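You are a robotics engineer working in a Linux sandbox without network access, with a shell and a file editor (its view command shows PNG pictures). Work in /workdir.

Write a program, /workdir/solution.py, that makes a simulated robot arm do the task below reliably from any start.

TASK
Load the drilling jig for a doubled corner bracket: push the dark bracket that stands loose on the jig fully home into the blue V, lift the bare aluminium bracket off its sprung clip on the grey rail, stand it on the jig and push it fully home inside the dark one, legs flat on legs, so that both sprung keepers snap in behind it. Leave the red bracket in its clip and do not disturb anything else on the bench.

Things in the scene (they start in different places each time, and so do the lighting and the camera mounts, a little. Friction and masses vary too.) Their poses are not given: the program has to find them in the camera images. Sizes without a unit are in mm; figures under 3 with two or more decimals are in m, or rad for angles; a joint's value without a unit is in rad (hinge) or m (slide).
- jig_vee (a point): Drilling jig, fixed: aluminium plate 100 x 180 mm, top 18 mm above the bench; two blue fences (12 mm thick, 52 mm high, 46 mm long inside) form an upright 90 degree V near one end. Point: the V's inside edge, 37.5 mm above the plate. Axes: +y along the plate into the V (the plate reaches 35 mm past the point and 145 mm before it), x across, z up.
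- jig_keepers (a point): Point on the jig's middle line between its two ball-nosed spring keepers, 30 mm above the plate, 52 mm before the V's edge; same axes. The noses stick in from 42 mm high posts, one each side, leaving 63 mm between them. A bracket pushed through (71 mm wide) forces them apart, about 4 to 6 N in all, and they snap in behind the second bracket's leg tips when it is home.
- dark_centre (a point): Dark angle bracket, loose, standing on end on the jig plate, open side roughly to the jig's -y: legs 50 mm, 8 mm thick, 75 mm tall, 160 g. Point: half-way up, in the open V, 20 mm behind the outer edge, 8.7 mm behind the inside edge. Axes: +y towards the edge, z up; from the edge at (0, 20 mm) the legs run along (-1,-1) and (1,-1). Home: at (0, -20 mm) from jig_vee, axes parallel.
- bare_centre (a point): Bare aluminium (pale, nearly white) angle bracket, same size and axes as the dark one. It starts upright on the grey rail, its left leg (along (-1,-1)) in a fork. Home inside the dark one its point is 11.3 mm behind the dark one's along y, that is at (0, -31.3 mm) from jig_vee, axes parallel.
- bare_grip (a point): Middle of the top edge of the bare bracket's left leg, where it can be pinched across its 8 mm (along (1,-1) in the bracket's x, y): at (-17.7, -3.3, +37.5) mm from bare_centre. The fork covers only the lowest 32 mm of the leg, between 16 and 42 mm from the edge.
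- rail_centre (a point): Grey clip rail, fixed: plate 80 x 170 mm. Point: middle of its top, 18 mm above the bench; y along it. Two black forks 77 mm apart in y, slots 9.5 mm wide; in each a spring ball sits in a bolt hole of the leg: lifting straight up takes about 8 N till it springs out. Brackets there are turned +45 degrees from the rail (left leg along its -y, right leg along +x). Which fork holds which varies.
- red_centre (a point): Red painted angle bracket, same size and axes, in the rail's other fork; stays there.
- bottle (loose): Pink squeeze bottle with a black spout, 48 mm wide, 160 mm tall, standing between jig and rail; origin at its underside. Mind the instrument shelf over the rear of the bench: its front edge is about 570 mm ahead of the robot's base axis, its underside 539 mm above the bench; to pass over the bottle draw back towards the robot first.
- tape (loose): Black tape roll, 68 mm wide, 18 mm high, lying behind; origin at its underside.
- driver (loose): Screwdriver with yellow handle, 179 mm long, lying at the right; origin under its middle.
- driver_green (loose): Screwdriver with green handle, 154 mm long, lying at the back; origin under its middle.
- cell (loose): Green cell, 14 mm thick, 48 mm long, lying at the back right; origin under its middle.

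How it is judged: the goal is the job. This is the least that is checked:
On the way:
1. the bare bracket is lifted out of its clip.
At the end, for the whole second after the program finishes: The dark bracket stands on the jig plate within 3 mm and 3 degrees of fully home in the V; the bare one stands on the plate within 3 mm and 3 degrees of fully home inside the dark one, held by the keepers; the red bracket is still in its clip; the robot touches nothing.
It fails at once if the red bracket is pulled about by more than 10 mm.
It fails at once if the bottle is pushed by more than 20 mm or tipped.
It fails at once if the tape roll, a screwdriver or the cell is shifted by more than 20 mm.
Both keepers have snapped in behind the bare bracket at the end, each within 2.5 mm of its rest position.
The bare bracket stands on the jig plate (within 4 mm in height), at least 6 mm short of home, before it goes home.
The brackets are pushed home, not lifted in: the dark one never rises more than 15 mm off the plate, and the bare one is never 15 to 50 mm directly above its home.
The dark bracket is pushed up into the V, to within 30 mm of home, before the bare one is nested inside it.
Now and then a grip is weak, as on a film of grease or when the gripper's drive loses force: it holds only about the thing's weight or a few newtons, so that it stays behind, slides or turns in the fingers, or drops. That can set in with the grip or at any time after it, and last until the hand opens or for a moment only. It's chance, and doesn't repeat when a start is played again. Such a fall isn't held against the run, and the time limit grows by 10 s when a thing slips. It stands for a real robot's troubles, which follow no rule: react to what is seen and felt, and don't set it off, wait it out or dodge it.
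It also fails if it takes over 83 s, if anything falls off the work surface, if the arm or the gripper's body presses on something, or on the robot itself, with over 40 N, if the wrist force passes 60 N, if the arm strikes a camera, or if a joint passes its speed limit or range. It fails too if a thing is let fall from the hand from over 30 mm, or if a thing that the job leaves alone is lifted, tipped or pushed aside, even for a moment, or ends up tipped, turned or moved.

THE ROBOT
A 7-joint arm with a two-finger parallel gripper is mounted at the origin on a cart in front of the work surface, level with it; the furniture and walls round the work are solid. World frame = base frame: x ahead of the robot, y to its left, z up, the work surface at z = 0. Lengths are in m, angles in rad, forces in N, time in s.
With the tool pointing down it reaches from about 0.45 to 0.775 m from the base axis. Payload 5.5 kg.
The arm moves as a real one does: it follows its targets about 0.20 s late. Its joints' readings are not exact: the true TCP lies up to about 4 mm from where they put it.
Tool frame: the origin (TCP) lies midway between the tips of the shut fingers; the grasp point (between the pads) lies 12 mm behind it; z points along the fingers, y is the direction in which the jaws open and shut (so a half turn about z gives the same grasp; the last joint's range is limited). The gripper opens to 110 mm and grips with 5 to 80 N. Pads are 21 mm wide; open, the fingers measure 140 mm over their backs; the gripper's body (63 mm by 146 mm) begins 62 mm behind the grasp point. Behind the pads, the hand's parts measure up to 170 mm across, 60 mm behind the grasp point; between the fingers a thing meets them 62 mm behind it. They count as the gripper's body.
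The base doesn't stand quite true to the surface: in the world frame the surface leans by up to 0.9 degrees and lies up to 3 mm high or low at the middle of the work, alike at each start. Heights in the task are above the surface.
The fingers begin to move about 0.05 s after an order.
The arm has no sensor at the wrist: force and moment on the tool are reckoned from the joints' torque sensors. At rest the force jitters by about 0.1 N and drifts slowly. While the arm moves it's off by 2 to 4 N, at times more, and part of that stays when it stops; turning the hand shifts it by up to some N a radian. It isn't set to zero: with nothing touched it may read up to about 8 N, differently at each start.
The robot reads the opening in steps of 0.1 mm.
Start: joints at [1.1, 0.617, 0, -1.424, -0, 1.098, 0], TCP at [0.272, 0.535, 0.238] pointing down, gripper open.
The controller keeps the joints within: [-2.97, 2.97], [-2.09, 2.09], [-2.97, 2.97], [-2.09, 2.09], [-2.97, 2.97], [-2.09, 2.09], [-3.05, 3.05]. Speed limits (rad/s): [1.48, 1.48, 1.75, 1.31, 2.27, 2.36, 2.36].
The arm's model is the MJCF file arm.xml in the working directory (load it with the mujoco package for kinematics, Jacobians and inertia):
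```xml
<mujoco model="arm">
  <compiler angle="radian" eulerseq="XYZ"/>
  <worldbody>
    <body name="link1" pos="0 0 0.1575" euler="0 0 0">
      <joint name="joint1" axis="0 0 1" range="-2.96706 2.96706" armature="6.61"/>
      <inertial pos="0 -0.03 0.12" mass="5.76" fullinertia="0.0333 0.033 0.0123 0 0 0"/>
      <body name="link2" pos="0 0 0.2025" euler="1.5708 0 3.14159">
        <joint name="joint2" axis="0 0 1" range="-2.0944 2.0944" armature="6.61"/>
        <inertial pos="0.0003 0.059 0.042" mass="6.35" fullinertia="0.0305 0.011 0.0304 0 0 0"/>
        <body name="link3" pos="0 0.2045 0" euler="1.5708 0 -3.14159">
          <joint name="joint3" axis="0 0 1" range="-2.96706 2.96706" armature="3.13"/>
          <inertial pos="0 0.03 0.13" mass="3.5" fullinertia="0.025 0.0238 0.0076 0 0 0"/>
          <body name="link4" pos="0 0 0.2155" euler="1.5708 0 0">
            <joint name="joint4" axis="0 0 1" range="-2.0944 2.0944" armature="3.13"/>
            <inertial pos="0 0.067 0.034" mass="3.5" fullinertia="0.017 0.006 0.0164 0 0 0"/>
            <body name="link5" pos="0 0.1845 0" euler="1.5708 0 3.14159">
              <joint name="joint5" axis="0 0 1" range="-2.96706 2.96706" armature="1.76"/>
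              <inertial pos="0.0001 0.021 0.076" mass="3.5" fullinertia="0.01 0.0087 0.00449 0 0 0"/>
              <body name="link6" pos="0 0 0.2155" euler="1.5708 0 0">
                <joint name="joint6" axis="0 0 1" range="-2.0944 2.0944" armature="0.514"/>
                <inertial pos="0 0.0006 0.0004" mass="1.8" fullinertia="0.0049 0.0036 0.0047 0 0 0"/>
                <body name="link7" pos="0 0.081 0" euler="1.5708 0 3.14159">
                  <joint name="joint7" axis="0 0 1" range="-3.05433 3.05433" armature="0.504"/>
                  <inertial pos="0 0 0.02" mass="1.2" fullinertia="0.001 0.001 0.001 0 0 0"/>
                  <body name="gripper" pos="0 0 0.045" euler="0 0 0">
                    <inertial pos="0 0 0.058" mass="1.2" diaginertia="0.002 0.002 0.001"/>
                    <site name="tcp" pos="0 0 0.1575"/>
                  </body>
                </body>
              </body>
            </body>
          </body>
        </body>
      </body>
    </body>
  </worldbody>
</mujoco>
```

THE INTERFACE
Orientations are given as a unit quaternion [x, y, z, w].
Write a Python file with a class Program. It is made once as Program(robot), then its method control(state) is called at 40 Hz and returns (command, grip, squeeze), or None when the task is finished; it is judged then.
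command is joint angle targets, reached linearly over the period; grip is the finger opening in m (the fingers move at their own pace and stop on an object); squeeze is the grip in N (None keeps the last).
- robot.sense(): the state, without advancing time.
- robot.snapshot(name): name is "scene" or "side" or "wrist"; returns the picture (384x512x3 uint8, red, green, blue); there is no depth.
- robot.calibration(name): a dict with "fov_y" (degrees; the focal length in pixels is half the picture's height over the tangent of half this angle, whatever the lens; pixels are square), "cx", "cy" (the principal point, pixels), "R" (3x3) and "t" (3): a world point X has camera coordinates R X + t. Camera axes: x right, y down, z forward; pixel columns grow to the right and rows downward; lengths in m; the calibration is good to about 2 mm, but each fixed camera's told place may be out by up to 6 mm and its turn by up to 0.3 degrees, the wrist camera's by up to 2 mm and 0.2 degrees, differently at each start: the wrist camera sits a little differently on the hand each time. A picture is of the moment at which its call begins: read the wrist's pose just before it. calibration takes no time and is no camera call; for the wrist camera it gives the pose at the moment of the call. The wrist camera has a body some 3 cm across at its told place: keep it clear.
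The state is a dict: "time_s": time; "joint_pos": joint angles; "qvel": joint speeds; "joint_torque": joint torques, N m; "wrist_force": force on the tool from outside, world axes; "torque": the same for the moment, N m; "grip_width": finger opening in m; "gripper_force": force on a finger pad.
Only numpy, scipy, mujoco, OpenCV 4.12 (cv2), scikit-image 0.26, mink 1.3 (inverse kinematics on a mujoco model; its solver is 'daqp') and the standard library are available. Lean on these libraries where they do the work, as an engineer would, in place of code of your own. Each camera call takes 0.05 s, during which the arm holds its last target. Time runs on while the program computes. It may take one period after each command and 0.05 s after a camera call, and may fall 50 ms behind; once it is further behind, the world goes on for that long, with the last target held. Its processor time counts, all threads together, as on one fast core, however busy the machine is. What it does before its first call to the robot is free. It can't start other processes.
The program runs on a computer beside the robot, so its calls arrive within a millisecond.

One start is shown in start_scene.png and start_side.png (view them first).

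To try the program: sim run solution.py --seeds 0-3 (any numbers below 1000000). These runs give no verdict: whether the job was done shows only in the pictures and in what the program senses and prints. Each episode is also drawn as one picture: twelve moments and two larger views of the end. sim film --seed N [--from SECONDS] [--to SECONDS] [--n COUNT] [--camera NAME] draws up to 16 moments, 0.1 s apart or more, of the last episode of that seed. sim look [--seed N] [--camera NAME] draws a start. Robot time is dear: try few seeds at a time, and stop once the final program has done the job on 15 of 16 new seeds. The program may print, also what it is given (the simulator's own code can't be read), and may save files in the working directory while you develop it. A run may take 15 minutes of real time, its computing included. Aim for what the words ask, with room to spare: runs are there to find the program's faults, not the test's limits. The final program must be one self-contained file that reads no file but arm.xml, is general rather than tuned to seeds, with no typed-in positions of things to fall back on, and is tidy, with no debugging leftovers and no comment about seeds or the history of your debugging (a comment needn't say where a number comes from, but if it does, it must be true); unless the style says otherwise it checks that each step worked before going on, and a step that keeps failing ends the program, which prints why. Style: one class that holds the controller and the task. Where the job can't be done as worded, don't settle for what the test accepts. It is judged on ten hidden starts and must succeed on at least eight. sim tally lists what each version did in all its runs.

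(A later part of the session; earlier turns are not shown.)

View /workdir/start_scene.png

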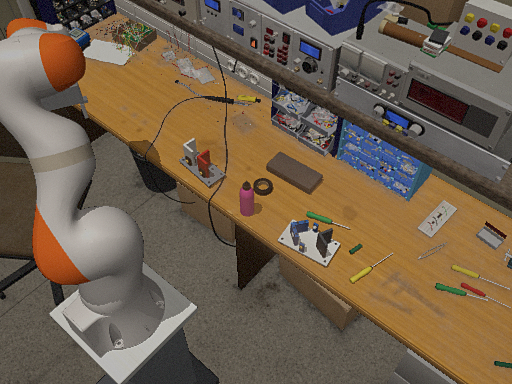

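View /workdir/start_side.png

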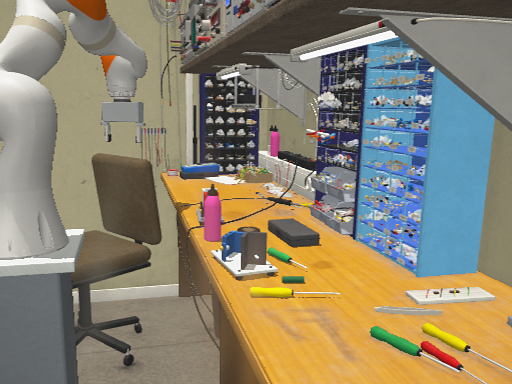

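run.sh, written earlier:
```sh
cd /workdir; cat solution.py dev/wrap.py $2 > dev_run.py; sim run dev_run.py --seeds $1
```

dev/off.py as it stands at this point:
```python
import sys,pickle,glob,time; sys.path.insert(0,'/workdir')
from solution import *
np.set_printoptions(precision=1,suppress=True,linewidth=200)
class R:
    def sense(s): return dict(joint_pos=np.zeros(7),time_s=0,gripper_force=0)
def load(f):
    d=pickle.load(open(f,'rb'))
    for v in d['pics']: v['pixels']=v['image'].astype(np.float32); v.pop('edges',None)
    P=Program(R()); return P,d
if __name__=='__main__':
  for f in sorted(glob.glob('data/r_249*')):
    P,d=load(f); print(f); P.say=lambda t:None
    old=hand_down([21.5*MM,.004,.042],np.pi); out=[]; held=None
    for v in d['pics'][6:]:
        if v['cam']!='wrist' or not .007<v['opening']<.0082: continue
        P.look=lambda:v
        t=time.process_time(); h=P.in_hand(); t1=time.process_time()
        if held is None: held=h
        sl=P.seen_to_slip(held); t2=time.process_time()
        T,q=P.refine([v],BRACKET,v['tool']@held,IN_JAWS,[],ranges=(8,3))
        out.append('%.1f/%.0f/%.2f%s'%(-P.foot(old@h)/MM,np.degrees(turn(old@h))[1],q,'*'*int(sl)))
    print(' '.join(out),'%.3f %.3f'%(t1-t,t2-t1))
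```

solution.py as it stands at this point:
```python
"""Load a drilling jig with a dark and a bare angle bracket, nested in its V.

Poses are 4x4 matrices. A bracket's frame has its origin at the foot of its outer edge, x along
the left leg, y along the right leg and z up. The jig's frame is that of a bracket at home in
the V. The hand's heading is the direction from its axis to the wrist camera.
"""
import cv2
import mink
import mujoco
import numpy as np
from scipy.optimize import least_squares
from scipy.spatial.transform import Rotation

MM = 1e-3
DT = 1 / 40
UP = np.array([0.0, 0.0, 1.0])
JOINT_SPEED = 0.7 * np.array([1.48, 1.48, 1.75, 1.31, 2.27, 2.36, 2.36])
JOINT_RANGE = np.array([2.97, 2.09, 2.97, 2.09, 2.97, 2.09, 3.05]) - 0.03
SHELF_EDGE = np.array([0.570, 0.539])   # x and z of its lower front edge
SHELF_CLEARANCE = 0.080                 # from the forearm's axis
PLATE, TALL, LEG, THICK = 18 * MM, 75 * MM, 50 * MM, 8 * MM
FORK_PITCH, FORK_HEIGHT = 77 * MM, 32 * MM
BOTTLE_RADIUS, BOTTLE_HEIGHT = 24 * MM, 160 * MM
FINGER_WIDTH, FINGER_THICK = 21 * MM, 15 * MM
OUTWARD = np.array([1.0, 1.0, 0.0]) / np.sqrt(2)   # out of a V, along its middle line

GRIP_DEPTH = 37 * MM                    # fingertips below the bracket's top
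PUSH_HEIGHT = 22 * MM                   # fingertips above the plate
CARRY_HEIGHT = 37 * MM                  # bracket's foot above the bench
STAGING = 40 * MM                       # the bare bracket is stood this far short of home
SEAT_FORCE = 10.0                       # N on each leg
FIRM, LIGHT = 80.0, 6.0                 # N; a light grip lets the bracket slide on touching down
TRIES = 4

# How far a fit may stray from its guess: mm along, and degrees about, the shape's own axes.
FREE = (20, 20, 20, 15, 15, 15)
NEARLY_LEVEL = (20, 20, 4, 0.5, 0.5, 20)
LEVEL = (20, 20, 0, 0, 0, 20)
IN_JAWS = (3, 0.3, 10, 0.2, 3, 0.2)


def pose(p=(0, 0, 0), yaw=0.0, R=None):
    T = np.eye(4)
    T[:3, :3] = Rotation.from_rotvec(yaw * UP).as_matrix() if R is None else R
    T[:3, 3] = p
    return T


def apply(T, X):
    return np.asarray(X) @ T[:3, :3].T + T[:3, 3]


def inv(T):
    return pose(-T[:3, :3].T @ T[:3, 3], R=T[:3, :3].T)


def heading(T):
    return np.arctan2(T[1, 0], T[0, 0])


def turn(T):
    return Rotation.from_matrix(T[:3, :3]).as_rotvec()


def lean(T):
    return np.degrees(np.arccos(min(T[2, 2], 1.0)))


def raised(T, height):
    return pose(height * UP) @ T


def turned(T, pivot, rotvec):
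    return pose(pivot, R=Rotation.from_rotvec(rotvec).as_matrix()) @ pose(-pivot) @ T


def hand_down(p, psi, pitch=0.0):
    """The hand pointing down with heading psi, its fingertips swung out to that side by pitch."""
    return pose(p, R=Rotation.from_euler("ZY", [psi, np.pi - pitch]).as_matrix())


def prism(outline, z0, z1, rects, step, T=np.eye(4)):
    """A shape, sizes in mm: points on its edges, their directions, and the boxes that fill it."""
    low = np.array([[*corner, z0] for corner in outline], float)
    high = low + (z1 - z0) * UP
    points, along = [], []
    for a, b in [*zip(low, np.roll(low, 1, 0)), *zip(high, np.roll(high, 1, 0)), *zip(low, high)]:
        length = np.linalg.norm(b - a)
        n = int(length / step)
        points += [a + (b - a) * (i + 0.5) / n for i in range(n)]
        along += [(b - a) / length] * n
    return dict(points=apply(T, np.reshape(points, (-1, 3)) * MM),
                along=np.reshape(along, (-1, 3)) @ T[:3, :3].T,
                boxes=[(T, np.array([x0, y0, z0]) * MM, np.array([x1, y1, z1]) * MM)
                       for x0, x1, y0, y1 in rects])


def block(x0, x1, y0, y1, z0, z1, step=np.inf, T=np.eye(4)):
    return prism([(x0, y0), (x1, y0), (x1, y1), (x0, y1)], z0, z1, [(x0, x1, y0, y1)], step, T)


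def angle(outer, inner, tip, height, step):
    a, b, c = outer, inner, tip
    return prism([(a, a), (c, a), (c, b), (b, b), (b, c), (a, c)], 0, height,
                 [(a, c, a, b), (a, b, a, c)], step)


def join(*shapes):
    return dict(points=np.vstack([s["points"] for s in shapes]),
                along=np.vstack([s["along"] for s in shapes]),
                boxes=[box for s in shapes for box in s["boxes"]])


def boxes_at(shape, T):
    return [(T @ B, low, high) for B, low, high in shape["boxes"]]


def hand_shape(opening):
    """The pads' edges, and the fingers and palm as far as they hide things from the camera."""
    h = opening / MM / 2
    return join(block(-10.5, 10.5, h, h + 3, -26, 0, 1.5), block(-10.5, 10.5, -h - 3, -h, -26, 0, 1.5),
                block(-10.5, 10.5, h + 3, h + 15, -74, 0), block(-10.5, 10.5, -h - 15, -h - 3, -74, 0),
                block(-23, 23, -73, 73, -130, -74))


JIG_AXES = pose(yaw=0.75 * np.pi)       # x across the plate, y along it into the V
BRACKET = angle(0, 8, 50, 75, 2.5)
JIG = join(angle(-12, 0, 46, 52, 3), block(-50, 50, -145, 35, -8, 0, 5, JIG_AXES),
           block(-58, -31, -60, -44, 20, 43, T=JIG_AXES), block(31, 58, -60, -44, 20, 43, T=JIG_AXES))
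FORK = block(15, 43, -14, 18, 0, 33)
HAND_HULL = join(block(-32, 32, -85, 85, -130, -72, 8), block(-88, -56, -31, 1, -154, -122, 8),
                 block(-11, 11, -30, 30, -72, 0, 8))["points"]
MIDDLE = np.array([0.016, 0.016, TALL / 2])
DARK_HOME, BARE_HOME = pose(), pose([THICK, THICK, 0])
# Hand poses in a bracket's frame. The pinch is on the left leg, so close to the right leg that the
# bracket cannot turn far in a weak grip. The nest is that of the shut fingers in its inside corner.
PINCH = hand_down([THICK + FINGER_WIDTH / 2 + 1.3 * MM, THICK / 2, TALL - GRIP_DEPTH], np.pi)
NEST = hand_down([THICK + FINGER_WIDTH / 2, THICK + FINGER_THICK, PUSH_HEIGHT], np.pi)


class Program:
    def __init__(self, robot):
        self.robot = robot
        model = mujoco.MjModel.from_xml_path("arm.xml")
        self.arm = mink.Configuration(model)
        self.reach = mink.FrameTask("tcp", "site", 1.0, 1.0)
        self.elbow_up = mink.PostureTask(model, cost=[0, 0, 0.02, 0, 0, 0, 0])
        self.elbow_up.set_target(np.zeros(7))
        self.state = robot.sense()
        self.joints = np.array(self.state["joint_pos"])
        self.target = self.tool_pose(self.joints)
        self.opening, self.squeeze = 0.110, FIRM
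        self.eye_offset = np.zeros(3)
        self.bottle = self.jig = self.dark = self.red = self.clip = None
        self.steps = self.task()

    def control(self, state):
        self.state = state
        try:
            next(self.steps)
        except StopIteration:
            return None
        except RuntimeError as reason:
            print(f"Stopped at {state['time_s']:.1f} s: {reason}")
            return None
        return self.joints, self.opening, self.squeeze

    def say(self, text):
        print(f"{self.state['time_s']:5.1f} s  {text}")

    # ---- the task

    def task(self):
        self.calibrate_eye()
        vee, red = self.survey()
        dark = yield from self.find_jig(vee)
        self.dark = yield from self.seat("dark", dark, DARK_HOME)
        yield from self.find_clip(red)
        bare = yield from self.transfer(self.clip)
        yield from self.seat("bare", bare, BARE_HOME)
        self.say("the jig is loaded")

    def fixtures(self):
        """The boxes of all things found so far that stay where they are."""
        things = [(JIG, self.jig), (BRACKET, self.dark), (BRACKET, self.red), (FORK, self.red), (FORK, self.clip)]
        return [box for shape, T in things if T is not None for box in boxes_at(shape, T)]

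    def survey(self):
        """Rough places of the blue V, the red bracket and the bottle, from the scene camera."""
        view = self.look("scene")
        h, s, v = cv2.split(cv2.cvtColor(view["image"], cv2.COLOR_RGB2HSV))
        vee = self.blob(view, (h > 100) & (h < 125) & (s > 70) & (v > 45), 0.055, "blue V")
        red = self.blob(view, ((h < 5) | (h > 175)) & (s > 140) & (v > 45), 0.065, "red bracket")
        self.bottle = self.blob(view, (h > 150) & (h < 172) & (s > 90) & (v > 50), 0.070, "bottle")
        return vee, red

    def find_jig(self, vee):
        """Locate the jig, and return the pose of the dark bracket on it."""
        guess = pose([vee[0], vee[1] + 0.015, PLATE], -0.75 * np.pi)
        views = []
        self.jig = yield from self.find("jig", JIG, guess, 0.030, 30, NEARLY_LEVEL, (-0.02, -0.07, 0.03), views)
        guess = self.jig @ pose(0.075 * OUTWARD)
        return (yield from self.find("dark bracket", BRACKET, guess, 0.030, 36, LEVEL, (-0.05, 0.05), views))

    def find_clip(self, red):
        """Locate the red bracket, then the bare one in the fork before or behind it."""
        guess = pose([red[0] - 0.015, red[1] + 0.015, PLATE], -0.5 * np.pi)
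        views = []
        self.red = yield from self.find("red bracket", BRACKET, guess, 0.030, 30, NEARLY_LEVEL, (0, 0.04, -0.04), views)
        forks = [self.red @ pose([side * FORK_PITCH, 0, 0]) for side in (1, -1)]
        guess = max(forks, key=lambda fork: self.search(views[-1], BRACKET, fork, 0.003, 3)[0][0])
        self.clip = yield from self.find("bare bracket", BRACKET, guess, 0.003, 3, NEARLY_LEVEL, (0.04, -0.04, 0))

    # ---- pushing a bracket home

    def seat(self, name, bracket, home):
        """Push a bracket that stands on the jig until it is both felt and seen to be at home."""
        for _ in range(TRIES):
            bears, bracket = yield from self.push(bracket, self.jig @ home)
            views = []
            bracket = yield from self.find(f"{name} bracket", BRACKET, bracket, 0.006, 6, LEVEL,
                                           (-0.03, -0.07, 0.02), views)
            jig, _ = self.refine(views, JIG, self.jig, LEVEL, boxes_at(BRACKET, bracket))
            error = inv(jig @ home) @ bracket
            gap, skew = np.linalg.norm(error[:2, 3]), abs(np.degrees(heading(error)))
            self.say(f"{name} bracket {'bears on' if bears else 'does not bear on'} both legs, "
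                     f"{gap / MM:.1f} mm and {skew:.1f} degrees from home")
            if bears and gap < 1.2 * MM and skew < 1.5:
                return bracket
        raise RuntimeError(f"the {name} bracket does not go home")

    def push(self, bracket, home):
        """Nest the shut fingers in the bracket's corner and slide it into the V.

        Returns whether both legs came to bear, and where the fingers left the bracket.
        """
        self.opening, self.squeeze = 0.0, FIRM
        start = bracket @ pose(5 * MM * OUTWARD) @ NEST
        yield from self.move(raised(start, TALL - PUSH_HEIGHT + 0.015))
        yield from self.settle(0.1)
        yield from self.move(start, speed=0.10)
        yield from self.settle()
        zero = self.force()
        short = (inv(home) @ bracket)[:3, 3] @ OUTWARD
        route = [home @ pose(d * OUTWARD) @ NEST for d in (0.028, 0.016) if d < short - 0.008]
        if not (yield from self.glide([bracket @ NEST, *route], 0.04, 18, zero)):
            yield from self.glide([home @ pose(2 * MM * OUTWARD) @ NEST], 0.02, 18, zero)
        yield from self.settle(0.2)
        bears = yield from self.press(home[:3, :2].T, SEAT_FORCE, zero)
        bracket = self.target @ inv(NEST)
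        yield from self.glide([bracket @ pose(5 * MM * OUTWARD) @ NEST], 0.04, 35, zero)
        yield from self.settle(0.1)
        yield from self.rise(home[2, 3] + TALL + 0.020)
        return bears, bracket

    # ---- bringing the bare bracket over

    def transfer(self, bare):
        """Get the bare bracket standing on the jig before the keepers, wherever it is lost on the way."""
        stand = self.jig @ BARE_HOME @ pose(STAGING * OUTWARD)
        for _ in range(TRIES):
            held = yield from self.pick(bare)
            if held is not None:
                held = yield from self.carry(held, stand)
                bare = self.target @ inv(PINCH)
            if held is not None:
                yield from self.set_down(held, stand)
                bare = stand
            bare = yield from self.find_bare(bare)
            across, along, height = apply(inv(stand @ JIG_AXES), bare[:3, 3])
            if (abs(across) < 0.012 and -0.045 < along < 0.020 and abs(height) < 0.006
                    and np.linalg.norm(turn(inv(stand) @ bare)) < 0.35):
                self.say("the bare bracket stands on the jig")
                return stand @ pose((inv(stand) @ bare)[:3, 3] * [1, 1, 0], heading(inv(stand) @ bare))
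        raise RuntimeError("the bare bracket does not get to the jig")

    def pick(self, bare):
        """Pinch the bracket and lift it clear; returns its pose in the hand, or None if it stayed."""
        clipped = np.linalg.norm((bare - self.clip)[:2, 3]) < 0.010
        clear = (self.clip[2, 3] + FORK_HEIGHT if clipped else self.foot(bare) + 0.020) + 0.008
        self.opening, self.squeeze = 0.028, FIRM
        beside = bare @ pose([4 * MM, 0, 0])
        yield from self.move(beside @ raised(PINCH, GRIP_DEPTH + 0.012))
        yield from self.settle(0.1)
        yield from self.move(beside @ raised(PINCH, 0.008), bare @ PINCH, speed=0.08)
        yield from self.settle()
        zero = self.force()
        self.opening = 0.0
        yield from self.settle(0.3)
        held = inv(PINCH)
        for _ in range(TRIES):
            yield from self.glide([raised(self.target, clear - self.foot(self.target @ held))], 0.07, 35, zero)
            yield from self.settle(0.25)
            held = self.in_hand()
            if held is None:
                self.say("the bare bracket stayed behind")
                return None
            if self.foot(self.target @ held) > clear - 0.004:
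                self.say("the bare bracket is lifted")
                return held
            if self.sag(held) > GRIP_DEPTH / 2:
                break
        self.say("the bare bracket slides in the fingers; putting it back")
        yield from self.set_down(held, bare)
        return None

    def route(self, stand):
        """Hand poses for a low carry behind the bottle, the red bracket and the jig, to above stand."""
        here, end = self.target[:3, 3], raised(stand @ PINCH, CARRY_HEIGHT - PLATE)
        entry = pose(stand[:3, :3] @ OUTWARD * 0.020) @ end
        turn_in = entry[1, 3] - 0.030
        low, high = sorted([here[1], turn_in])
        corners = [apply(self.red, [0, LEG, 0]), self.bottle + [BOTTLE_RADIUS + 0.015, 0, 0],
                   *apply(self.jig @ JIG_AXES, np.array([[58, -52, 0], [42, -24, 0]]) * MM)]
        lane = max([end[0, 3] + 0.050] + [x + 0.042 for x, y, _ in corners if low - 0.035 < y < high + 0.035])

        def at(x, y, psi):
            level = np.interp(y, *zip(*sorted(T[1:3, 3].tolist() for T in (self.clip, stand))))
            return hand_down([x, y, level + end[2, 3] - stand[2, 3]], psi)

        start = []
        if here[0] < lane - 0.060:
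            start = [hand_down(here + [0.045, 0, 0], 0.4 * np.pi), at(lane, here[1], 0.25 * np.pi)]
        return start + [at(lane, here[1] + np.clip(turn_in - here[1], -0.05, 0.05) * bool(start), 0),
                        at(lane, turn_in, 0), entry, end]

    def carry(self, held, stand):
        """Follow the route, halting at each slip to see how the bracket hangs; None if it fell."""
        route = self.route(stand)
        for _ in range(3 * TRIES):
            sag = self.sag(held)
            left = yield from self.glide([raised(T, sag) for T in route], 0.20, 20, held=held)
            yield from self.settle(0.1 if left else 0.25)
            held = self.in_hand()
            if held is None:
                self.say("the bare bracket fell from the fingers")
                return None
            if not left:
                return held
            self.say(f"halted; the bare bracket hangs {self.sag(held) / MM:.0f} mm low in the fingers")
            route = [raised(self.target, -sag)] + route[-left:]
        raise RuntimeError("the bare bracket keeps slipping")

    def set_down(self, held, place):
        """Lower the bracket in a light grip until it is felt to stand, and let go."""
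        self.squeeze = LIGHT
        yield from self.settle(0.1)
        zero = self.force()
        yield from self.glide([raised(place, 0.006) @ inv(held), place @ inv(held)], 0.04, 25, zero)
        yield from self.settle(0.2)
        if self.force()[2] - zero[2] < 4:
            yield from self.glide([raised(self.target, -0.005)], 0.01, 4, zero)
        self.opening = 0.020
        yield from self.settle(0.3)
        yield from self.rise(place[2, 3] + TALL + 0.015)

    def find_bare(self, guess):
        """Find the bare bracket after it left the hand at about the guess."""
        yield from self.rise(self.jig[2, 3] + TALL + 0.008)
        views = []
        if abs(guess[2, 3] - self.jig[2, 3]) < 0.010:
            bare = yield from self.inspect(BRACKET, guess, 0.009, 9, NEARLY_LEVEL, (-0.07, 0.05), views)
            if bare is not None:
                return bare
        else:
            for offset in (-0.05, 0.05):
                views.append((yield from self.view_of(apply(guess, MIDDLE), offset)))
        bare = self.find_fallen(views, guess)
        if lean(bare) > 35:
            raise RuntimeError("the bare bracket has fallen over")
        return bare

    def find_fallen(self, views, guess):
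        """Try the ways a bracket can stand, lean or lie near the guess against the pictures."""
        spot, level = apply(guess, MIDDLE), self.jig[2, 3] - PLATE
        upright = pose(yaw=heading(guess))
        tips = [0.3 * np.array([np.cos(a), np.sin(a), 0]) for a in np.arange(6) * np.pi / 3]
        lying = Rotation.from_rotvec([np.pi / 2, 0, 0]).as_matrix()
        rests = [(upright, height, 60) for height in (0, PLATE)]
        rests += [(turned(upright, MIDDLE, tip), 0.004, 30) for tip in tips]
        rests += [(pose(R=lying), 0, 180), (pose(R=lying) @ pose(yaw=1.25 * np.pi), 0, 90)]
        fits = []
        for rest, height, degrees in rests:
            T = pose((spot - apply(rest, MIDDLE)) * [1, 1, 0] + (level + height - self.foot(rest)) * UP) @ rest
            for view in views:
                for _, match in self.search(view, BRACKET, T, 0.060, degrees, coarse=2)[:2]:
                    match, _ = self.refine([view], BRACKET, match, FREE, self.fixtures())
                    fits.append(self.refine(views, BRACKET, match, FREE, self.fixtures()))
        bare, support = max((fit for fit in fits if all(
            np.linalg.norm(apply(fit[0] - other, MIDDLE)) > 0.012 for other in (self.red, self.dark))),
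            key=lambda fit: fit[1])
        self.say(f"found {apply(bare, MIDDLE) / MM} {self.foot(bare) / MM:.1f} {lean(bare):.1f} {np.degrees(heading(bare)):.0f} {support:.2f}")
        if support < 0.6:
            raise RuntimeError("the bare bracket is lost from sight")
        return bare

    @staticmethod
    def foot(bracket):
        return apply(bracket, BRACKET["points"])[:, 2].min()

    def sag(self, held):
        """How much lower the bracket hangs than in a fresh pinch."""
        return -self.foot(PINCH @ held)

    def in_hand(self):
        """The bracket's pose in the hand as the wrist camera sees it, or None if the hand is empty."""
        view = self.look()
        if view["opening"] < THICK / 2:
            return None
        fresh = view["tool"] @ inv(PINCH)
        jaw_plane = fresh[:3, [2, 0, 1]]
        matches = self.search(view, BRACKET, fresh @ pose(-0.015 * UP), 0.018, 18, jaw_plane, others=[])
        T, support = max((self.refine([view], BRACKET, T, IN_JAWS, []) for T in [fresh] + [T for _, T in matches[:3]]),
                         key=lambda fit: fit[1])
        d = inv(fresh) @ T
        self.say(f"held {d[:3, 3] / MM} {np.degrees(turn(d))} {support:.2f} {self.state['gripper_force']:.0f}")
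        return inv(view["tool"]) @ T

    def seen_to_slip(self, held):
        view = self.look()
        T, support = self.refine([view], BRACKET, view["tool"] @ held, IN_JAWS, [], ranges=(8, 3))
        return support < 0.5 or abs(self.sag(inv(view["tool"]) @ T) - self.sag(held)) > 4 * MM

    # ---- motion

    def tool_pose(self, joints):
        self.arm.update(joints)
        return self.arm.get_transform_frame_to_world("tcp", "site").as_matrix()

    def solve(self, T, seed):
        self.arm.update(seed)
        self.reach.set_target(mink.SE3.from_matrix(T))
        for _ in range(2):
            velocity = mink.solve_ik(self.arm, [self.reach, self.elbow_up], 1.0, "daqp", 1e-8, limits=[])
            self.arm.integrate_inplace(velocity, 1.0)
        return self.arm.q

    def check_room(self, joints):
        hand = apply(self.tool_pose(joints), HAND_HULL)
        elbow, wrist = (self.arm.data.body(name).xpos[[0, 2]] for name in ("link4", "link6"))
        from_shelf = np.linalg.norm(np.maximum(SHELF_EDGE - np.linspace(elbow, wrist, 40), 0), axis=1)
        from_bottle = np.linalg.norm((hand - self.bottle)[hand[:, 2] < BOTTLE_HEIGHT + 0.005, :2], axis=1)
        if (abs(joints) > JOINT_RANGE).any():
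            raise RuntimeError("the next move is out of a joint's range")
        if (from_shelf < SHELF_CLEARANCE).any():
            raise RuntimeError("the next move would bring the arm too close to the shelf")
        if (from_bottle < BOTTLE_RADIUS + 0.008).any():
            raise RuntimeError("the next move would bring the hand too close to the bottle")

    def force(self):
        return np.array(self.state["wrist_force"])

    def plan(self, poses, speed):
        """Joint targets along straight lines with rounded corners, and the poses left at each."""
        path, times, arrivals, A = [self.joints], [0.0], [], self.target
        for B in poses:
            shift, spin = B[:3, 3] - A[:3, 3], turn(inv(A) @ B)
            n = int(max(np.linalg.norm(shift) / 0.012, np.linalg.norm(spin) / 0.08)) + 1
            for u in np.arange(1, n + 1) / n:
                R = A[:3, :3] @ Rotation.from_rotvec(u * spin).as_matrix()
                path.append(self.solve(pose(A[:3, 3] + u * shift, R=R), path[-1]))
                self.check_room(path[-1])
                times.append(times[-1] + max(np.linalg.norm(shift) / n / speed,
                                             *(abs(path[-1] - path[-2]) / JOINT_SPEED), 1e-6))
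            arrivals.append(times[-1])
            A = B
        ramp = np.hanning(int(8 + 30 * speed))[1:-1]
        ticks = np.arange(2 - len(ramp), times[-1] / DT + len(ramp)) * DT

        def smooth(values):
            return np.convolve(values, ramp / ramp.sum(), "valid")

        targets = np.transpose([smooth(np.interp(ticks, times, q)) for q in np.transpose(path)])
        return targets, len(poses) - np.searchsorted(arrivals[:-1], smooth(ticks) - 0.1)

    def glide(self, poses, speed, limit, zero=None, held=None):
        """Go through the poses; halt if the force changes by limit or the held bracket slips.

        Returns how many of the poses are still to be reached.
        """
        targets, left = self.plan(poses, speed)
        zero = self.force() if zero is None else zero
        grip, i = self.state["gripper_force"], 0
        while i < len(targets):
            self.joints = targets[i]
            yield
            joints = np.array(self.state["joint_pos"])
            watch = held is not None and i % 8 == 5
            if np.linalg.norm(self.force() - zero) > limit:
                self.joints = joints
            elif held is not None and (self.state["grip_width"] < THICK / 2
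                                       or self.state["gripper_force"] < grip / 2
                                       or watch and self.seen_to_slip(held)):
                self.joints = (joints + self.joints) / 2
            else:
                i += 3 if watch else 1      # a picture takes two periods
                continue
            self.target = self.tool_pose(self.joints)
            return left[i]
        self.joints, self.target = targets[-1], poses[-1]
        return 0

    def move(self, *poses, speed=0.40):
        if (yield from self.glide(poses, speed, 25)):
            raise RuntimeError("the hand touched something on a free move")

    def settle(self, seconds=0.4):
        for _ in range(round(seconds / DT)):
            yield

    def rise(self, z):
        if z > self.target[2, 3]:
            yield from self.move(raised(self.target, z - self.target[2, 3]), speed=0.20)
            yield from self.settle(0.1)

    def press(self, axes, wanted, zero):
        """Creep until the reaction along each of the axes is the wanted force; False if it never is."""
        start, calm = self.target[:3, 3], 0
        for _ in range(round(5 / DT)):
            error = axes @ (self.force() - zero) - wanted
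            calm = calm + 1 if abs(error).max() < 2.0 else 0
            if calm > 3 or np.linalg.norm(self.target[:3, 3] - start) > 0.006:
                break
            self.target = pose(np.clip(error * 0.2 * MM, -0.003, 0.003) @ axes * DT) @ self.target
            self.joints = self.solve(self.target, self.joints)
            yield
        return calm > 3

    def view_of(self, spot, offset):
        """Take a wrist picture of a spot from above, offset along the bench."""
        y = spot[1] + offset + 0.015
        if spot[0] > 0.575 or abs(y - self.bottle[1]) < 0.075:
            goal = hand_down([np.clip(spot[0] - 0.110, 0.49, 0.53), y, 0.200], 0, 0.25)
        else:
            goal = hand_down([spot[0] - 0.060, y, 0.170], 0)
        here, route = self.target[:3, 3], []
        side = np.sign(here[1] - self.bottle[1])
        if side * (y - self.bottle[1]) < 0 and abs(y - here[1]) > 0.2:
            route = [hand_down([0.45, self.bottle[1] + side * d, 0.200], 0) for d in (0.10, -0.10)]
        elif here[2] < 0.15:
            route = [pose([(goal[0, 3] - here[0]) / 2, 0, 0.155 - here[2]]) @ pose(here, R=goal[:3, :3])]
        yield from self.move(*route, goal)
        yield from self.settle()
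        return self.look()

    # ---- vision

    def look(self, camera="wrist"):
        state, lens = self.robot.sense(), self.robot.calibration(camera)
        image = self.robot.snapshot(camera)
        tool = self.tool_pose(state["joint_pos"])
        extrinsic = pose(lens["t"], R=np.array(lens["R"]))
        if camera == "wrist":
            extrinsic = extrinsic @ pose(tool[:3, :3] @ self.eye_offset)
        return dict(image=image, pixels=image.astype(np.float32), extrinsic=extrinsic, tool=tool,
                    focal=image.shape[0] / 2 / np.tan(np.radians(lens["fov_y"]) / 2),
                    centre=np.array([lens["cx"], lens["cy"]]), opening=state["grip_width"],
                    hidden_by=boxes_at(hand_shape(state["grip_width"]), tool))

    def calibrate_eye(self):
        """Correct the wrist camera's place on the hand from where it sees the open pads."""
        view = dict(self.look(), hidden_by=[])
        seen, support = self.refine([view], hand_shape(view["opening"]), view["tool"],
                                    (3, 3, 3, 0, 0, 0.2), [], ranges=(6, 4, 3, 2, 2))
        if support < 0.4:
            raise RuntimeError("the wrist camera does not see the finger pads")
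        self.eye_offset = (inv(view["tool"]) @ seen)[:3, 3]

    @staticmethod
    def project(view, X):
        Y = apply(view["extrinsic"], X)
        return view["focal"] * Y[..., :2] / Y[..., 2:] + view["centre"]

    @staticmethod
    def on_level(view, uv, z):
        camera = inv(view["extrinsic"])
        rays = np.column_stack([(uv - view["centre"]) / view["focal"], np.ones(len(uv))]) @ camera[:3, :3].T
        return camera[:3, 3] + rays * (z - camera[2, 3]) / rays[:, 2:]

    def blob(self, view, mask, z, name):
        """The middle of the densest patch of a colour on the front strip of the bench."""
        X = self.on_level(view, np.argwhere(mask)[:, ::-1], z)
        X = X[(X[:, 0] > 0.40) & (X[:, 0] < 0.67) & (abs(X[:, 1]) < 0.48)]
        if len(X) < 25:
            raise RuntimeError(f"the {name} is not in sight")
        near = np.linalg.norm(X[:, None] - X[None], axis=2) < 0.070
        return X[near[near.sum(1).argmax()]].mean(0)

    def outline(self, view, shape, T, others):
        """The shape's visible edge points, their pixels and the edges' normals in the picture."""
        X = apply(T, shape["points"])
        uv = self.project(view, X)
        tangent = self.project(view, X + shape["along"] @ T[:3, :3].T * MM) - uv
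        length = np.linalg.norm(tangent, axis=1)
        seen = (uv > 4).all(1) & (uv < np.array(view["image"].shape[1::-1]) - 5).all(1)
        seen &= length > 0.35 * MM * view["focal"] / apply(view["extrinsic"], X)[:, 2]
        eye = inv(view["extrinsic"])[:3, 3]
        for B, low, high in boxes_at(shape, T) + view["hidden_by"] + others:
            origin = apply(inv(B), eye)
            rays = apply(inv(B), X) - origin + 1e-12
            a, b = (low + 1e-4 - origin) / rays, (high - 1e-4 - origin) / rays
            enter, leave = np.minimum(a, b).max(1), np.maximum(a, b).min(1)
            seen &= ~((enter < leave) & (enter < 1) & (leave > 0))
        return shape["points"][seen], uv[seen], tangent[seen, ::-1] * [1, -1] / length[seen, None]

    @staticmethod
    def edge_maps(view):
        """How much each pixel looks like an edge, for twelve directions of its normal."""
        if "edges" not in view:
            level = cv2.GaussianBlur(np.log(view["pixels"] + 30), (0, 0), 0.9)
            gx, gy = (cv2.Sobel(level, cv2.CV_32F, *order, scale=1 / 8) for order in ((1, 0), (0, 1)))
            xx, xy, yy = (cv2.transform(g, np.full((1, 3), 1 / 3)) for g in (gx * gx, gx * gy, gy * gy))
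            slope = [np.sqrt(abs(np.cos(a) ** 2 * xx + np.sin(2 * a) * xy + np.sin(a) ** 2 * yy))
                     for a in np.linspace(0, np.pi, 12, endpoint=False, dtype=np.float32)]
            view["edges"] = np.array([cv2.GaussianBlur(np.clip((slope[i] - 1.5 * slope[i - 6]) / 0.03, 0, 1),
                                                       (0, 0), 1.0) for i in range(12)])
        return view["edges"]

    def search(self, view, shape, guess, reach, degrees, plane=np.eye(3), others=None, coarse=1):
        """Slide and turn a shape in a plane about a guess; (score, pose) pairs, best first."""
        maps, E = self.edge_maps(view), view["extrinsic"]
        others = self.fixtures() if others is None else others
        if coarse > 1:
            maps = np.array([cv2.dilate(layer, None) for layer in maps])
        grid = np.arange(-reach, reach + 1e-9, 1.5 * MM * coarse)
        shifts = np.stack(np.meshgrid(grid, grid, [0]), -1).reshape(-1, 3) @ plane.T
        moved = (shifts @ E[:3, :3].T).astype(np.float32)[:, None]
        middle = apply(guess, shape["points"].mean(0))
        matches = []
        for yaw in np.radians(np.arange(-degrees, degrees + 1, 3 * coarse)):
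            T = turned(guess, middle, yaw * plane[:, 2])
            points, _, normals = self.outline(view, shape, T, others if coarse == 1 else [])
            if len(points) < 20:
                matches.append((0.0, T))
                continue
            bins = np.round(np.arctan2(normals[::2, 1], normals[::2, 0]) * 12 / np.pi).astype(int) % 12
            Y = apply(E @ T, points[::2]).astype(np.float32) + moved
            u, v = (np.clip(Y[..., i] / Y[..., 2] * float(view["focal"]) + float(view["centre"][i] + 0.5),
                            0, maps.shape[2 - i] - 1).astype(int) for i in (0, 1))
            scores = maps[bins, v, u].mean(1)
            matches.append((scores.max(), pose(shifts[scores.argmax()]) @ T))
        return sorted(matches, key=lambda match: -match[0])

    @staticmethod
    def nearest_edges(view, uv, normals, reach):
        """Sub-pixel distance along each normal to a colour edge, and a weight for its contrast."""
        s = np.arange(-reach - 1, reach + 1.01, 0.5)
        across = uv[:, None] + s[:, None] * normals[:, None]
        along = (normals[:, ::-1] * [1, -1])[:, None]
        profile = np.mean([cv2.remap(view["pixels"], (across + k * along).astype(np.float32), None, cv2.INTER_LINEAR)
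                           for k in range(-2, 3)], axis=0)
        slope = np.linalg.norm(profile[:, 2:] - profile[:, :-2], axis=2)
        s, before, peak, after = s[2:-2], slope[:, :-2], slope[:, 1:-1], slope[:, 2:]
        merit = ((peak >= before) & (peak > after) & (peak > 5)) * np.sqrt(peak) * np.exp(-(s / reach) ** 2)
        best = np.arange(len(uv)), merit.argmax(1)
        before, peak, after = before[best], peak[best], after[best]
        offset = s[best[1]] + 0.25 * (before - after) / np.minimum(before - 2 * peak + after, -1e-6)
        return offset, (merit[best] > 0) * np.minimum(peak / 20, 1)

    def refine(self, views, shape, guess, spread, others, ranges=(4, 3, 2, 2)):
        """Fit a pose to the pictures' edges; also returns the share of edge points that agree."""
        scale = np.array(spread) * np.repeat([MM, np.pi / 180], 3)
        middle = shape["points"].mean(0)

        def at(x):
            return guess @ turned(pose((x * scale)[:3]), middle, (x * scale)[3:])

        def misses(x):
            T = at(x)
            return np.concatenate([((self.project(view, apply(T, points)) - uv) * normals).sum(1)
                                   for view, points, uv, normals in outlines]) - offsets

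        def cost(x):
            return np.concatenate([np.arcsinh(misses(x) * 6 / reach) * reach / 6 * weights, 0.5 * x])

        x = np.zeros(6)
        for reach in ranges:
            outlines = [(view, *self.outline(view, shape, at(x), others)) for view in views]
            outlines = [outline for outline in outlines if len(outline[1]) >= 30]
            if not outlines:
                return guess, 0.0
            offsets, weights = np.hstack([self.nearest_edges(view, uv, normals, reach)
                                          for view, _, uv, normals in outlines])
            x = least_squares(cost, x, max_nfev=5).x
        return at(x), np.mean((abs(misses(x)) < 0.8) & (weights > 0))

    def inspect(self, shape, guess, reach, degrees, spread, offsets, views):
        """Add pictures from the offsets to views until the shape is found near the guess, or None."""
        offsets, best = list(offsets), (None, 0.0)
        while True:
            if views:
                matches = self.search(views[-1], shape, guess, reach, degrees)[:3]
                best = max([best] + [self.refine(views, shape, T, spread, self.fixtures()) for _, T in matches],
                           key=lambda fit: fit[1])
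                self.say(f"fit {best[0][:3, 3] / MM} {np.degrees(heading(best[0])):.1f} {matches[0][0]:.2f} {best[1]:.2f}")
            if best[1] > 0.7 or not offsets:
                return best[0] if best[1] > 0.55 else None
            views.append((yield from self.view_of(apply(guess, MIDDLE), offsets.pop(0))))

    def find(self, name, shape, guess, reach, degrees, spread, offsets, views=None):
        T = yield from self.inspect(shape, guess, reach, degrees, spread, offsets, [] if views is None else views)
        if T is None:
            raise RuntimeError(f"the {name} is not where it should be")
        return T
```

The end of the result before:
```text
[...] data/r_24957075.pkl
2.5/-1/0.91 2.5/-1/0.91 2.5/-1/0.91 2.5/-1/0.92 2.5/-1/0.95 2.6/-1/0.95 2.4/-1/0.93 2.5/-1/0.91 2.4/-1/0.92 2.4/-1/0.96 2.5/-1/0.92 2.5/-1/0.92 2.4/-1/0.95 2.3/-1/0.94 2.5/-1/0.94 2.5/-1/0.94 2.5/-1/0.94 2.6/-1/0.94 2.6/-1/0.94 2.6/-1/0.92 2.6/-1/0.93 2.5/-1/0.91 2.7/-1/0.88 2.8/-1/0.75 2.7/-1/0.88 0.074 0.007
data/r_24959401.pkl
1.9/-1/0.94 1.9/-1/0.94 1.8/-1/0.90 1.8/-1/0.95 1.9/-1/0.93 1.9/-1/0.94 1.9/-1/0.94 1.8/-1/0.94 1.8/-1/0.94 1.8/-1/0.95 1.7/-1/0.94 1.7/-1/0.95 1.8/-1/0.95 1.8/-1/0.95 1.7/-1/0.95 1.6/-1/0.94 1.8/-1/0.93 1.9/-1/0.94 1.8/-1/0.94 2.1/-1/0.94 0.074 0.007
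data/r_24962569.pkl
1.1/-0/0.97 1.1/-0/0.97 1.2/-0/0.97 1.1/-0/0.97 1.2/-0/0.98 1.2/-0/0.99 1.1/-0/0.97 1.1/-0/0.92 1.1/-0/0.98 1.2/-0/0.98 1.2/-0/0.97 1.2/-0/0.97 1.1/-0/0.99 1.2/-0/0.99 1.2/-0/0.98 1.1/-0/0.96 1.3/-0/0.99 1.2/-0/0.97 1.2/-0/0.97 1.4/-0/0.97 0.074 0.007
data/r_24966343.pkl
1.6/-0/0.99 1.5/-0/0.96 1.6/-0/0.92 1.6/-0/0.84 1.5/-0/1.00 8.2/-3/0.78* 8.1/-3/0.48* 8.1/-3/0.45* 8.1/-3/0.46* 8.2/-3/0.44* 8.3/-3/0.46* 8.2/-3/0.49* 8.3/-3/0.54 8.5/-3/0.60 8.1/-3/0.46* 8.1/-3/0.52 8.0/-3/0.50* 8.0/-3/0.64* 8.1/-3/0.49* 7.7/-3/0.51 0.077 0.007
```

```bash
cd /workdir; sed -i 's/ranges=(8, 3))/ranges=(16, 6, 3))/; s/return support < 0.5 or abs/return support < 0.62 or abs/' solution.py; sed -i 's/ranges=(8,3)/ranges=(16,6,3)/' dev/off.py; python dev/off.py | grep -E '\*|^1.0'; sh dev/run.sh 3,4,9,11 | grep -v drawn
```

```text
1.0/-1/0.90 1.0/-1/0.88 1.0/-1/0.88 1.0/-1/0.91 0.9/-1/0.89 1.0/-1/0.89 1.0/-1/0.89 0.9/-1/0.88 1.0/-1/0.91 0.9/-1/0.91 1.0/-1/0.90 1.0/-1/0.88 1.0/-1/0.89 0.9/-1/0.89 1.0/-1/0.89 0.9/-1/0.90 0.9/-1/0.88 1.0/-1/0.89 0.9/-1/0.93 1.0/-1/0.90 1.0/-1/0.88 1.0/-1/0.82 1.1/-1/0.78 1.3/-1/0.73 1.2/-1/0.73 1.0/-1/0.78 0.084 0.010
1.6/-0/0.99 1.5/-0/0.94 1.6/-0/0.92 1.6/-0/0.84 1.5/-0/1.00 8.2/-3/0.86* 8.1/-3/0.90* 8.1/-3/0.87* 8.1/-3/0.90* 8.2/-3/0.88* 8.3/-3/0.94* 8.2/-3/0.88* 8.3/-3/0.91* 8.5/-3/0.89* 8.1/-3/0.90* 8.1/-3/0.79* 8.0/-3/0.85* 8.0/-3/0.88* 8.1/-3/0.88* 7.7/-3/0.85* 0.076 0.011
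seed 3: ran (37.55 s, 0.6 s of it while the program computed)
  peaks (forces smoothed over 0.04 s; joint_speed as a share of its limit): {'wrist_N': 13.82, 'joint_speed': 0.71}
  printed:
      3.0 s  fit [ 530.21 -209.6    19.46] -133.5 0.72 0.89
      3.0 s  fit [ 529.42 -288.27   19.04] -136.3 0.78 0.86
     12.4 s  fit [ 530.18 -209.27   19.47] -133.5 0.66 0.84
     12.4 s  dark bracket bears on both legs, 0.5 mm and 0.0 degrees from home
     14.4 s  fit [510.13 163.07  21.91] -96.8 0.76 0.89
     15.7 s  fit [519.83 239.39  24.24] -96.7 0.79 0.99
     19.7 s  held [-0.16  0.13 -0.85] [-0.01 -0.16 -0.01] 0.90 80
     19.7 s  the bare bracket is lifted
     24.6 s  held [-0.03  0.05 -1.09] [-0.06 -0.21  0.03] 0.82 80
     28.0 s  fit [ 531.19 -260.7    22.57] -133.4 0.58 0.73
     28.0 s  the bare bracket stands on the jig
     36.1 s  fit [ 530.52 -220.44   19.4 ] -133.6 0.75 0.89
     36.1 s  bare bracket bears on both legs, 0.6 mm and 0.1 degrees from home
     36.1 s  the jig is loaded
    /workdir/data/r_25357216.pkl
seed 4: ran (35.55 s, 0.55 s of it while the program computed)
  peaks (forces smoothed over 0.04 s; joint_speed as a share of its limit): {'wrist_N': 15.48, 'joint_speed': 0.73}
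  printed:
      1.9 s  fit [553.03 261.04  20.81] -143.2 0.87 0.96
      1.9 s  fit [544.77 193.74  20.51] -146.0 0.92 0.97
     11.4 s  fit [552.74 261.13  20.81] -143.0 0.82 0.98
     11.4 s  dark bracket bears on both legs, 0.2 mm and 0.1 degrees from home
     13.5 s  fit [ 526.2  -198.12   20.71] -96.3 0.89 0.93
     14.6 s  fit [ 518.18 -274.54   23.04] -96.4 0.88 0.97
     18.6 s  held [ 0.14  0.13 -1.96] [ 0.08 -0.07 -0.  ] 0.94 80
     18.6 s  the bare bracket is lifted
     22.8 s  held [ 0.18  0.07 -1.98] [-0.01  0.02  0.04] 0.92 80
     26.1 s  fit [545.23 209.92  23.83] -143.1 0.71 0.80
     26.1 s  the bare bracket stands on the jig
     34.1 s  fit [551.4  250.08  20.77] -143.3 0.89 0.93
     34.1 s  bare bracket bears on both legs, 0.2 mm and 0.1 degrees from home
     34.1 s  the jig is loaded
    /workdir/data/r_25356537.pkl
seed 9: ran (37.24 s, 0.62 s of it while the program computed)
  peaks (forces smoothed over 0.04 s; joint_speed as a share of its limit): {'wrist_N': 16.64, 'joint_speed': 0.7}
  printed:
      2.8 s  fit [ 536.6  -147.23   18.54] -129.7 0.85 0.93
      2.8 s  fit [ 549.88 -225.08   18.82] -149.6 0.90 0.94
     12.2 s  fit [ 536.54 -147.46   18.54] -129.7 0.77 0.95
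     12.2 s  dark bracket bears on both legs, 0.1 mm and 0.0 degrees from home
     14.3 s  fit [514.2  240.51  22.38] -81.8 0.85 0.96
     15.4 s  fit [523.03 164.78  24.19] -82.3 0.84 0.96
     19.6 s  held [-0.05  0.14 -1.32] [ 0.13 -0.11  0.06] 0.93 80
     19.6 s  the bare bracket is lifted
     20.1 s  held [-0.04 -0.05 -1.36] [-0.05 -0.14  0.01] 0.90 34
     20.1 s  halted; the bare bracket hangs 1 mm low in the fingers
     24.2 s  held [-0.25 -0.09 -1.63] [-0.09  0.11 -0.01] 0.90 34
     27.7 s  fit [ 541.29 -198.47   21.33] -129.7 0.73 0.85
     27.7 s  the bare bracket stands on the jig
     35.8 s  fit [ 537.61 -158.42   18.58] -129.8 0.92 0.93
     35.8 s  bare bracket bears on both legs, 0.2 mm and 0.1 degrees from home
     35.8 s  the jig is loaded
    /workdir/data/r_25365634.pkl
seed 11: ran (35.36 s, 0.51 s of it while the program computed)
  peaks (forces smoothed over 0.04 s; joint_speed as a share of its limit): {'wrist_N': 13.9, 'joint_speed': 0.73}
  printed:
      1.9 s  fit [542.12 258.57  21.03] -144.3 0.87 0.89
      1.9 s  fit [528.09 180.2   20.77] -137.7 0.91 0.97
     11.5 s  fit [542.08 258.62  21.03] -144.4 0.81 0.98
     11.5 s  dark bracket bears on both legs, 0.2 mm and 0.1 degrees from home
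     13.5 s  fit [ 521.63 -126.55   21.48] -97.3 0.91 0.98
     14.6 s  fit [ 511.41 -202.68   23.86] -97.5 0.84 0.96
     18.6 s  held [-0.33  0.19 -2.14] [ 0.19 -0.07  0.  ] 0.99 80
     18.6 s  the bare bracket is lifted
     22.5 s  held [-0.22  0.17 -2.45] [ 0.12  0.01 -0.09] 0.98 80
     25.8 s  fit [533.43 207.04  24.24] -144.2 0.87 0.95
     25.8 s  the bare bracket stands on the jig
     33.9 s  fit [540.19 247.64  20.99] -144.4 0.90 0.93
     33.9 s  bare bracket bears on both legs, 0.4 mm and 0.1 degrees from home
     33.9 s  the jig is loaded
    /workdir/data/r_25359123.pkl
4 run
```

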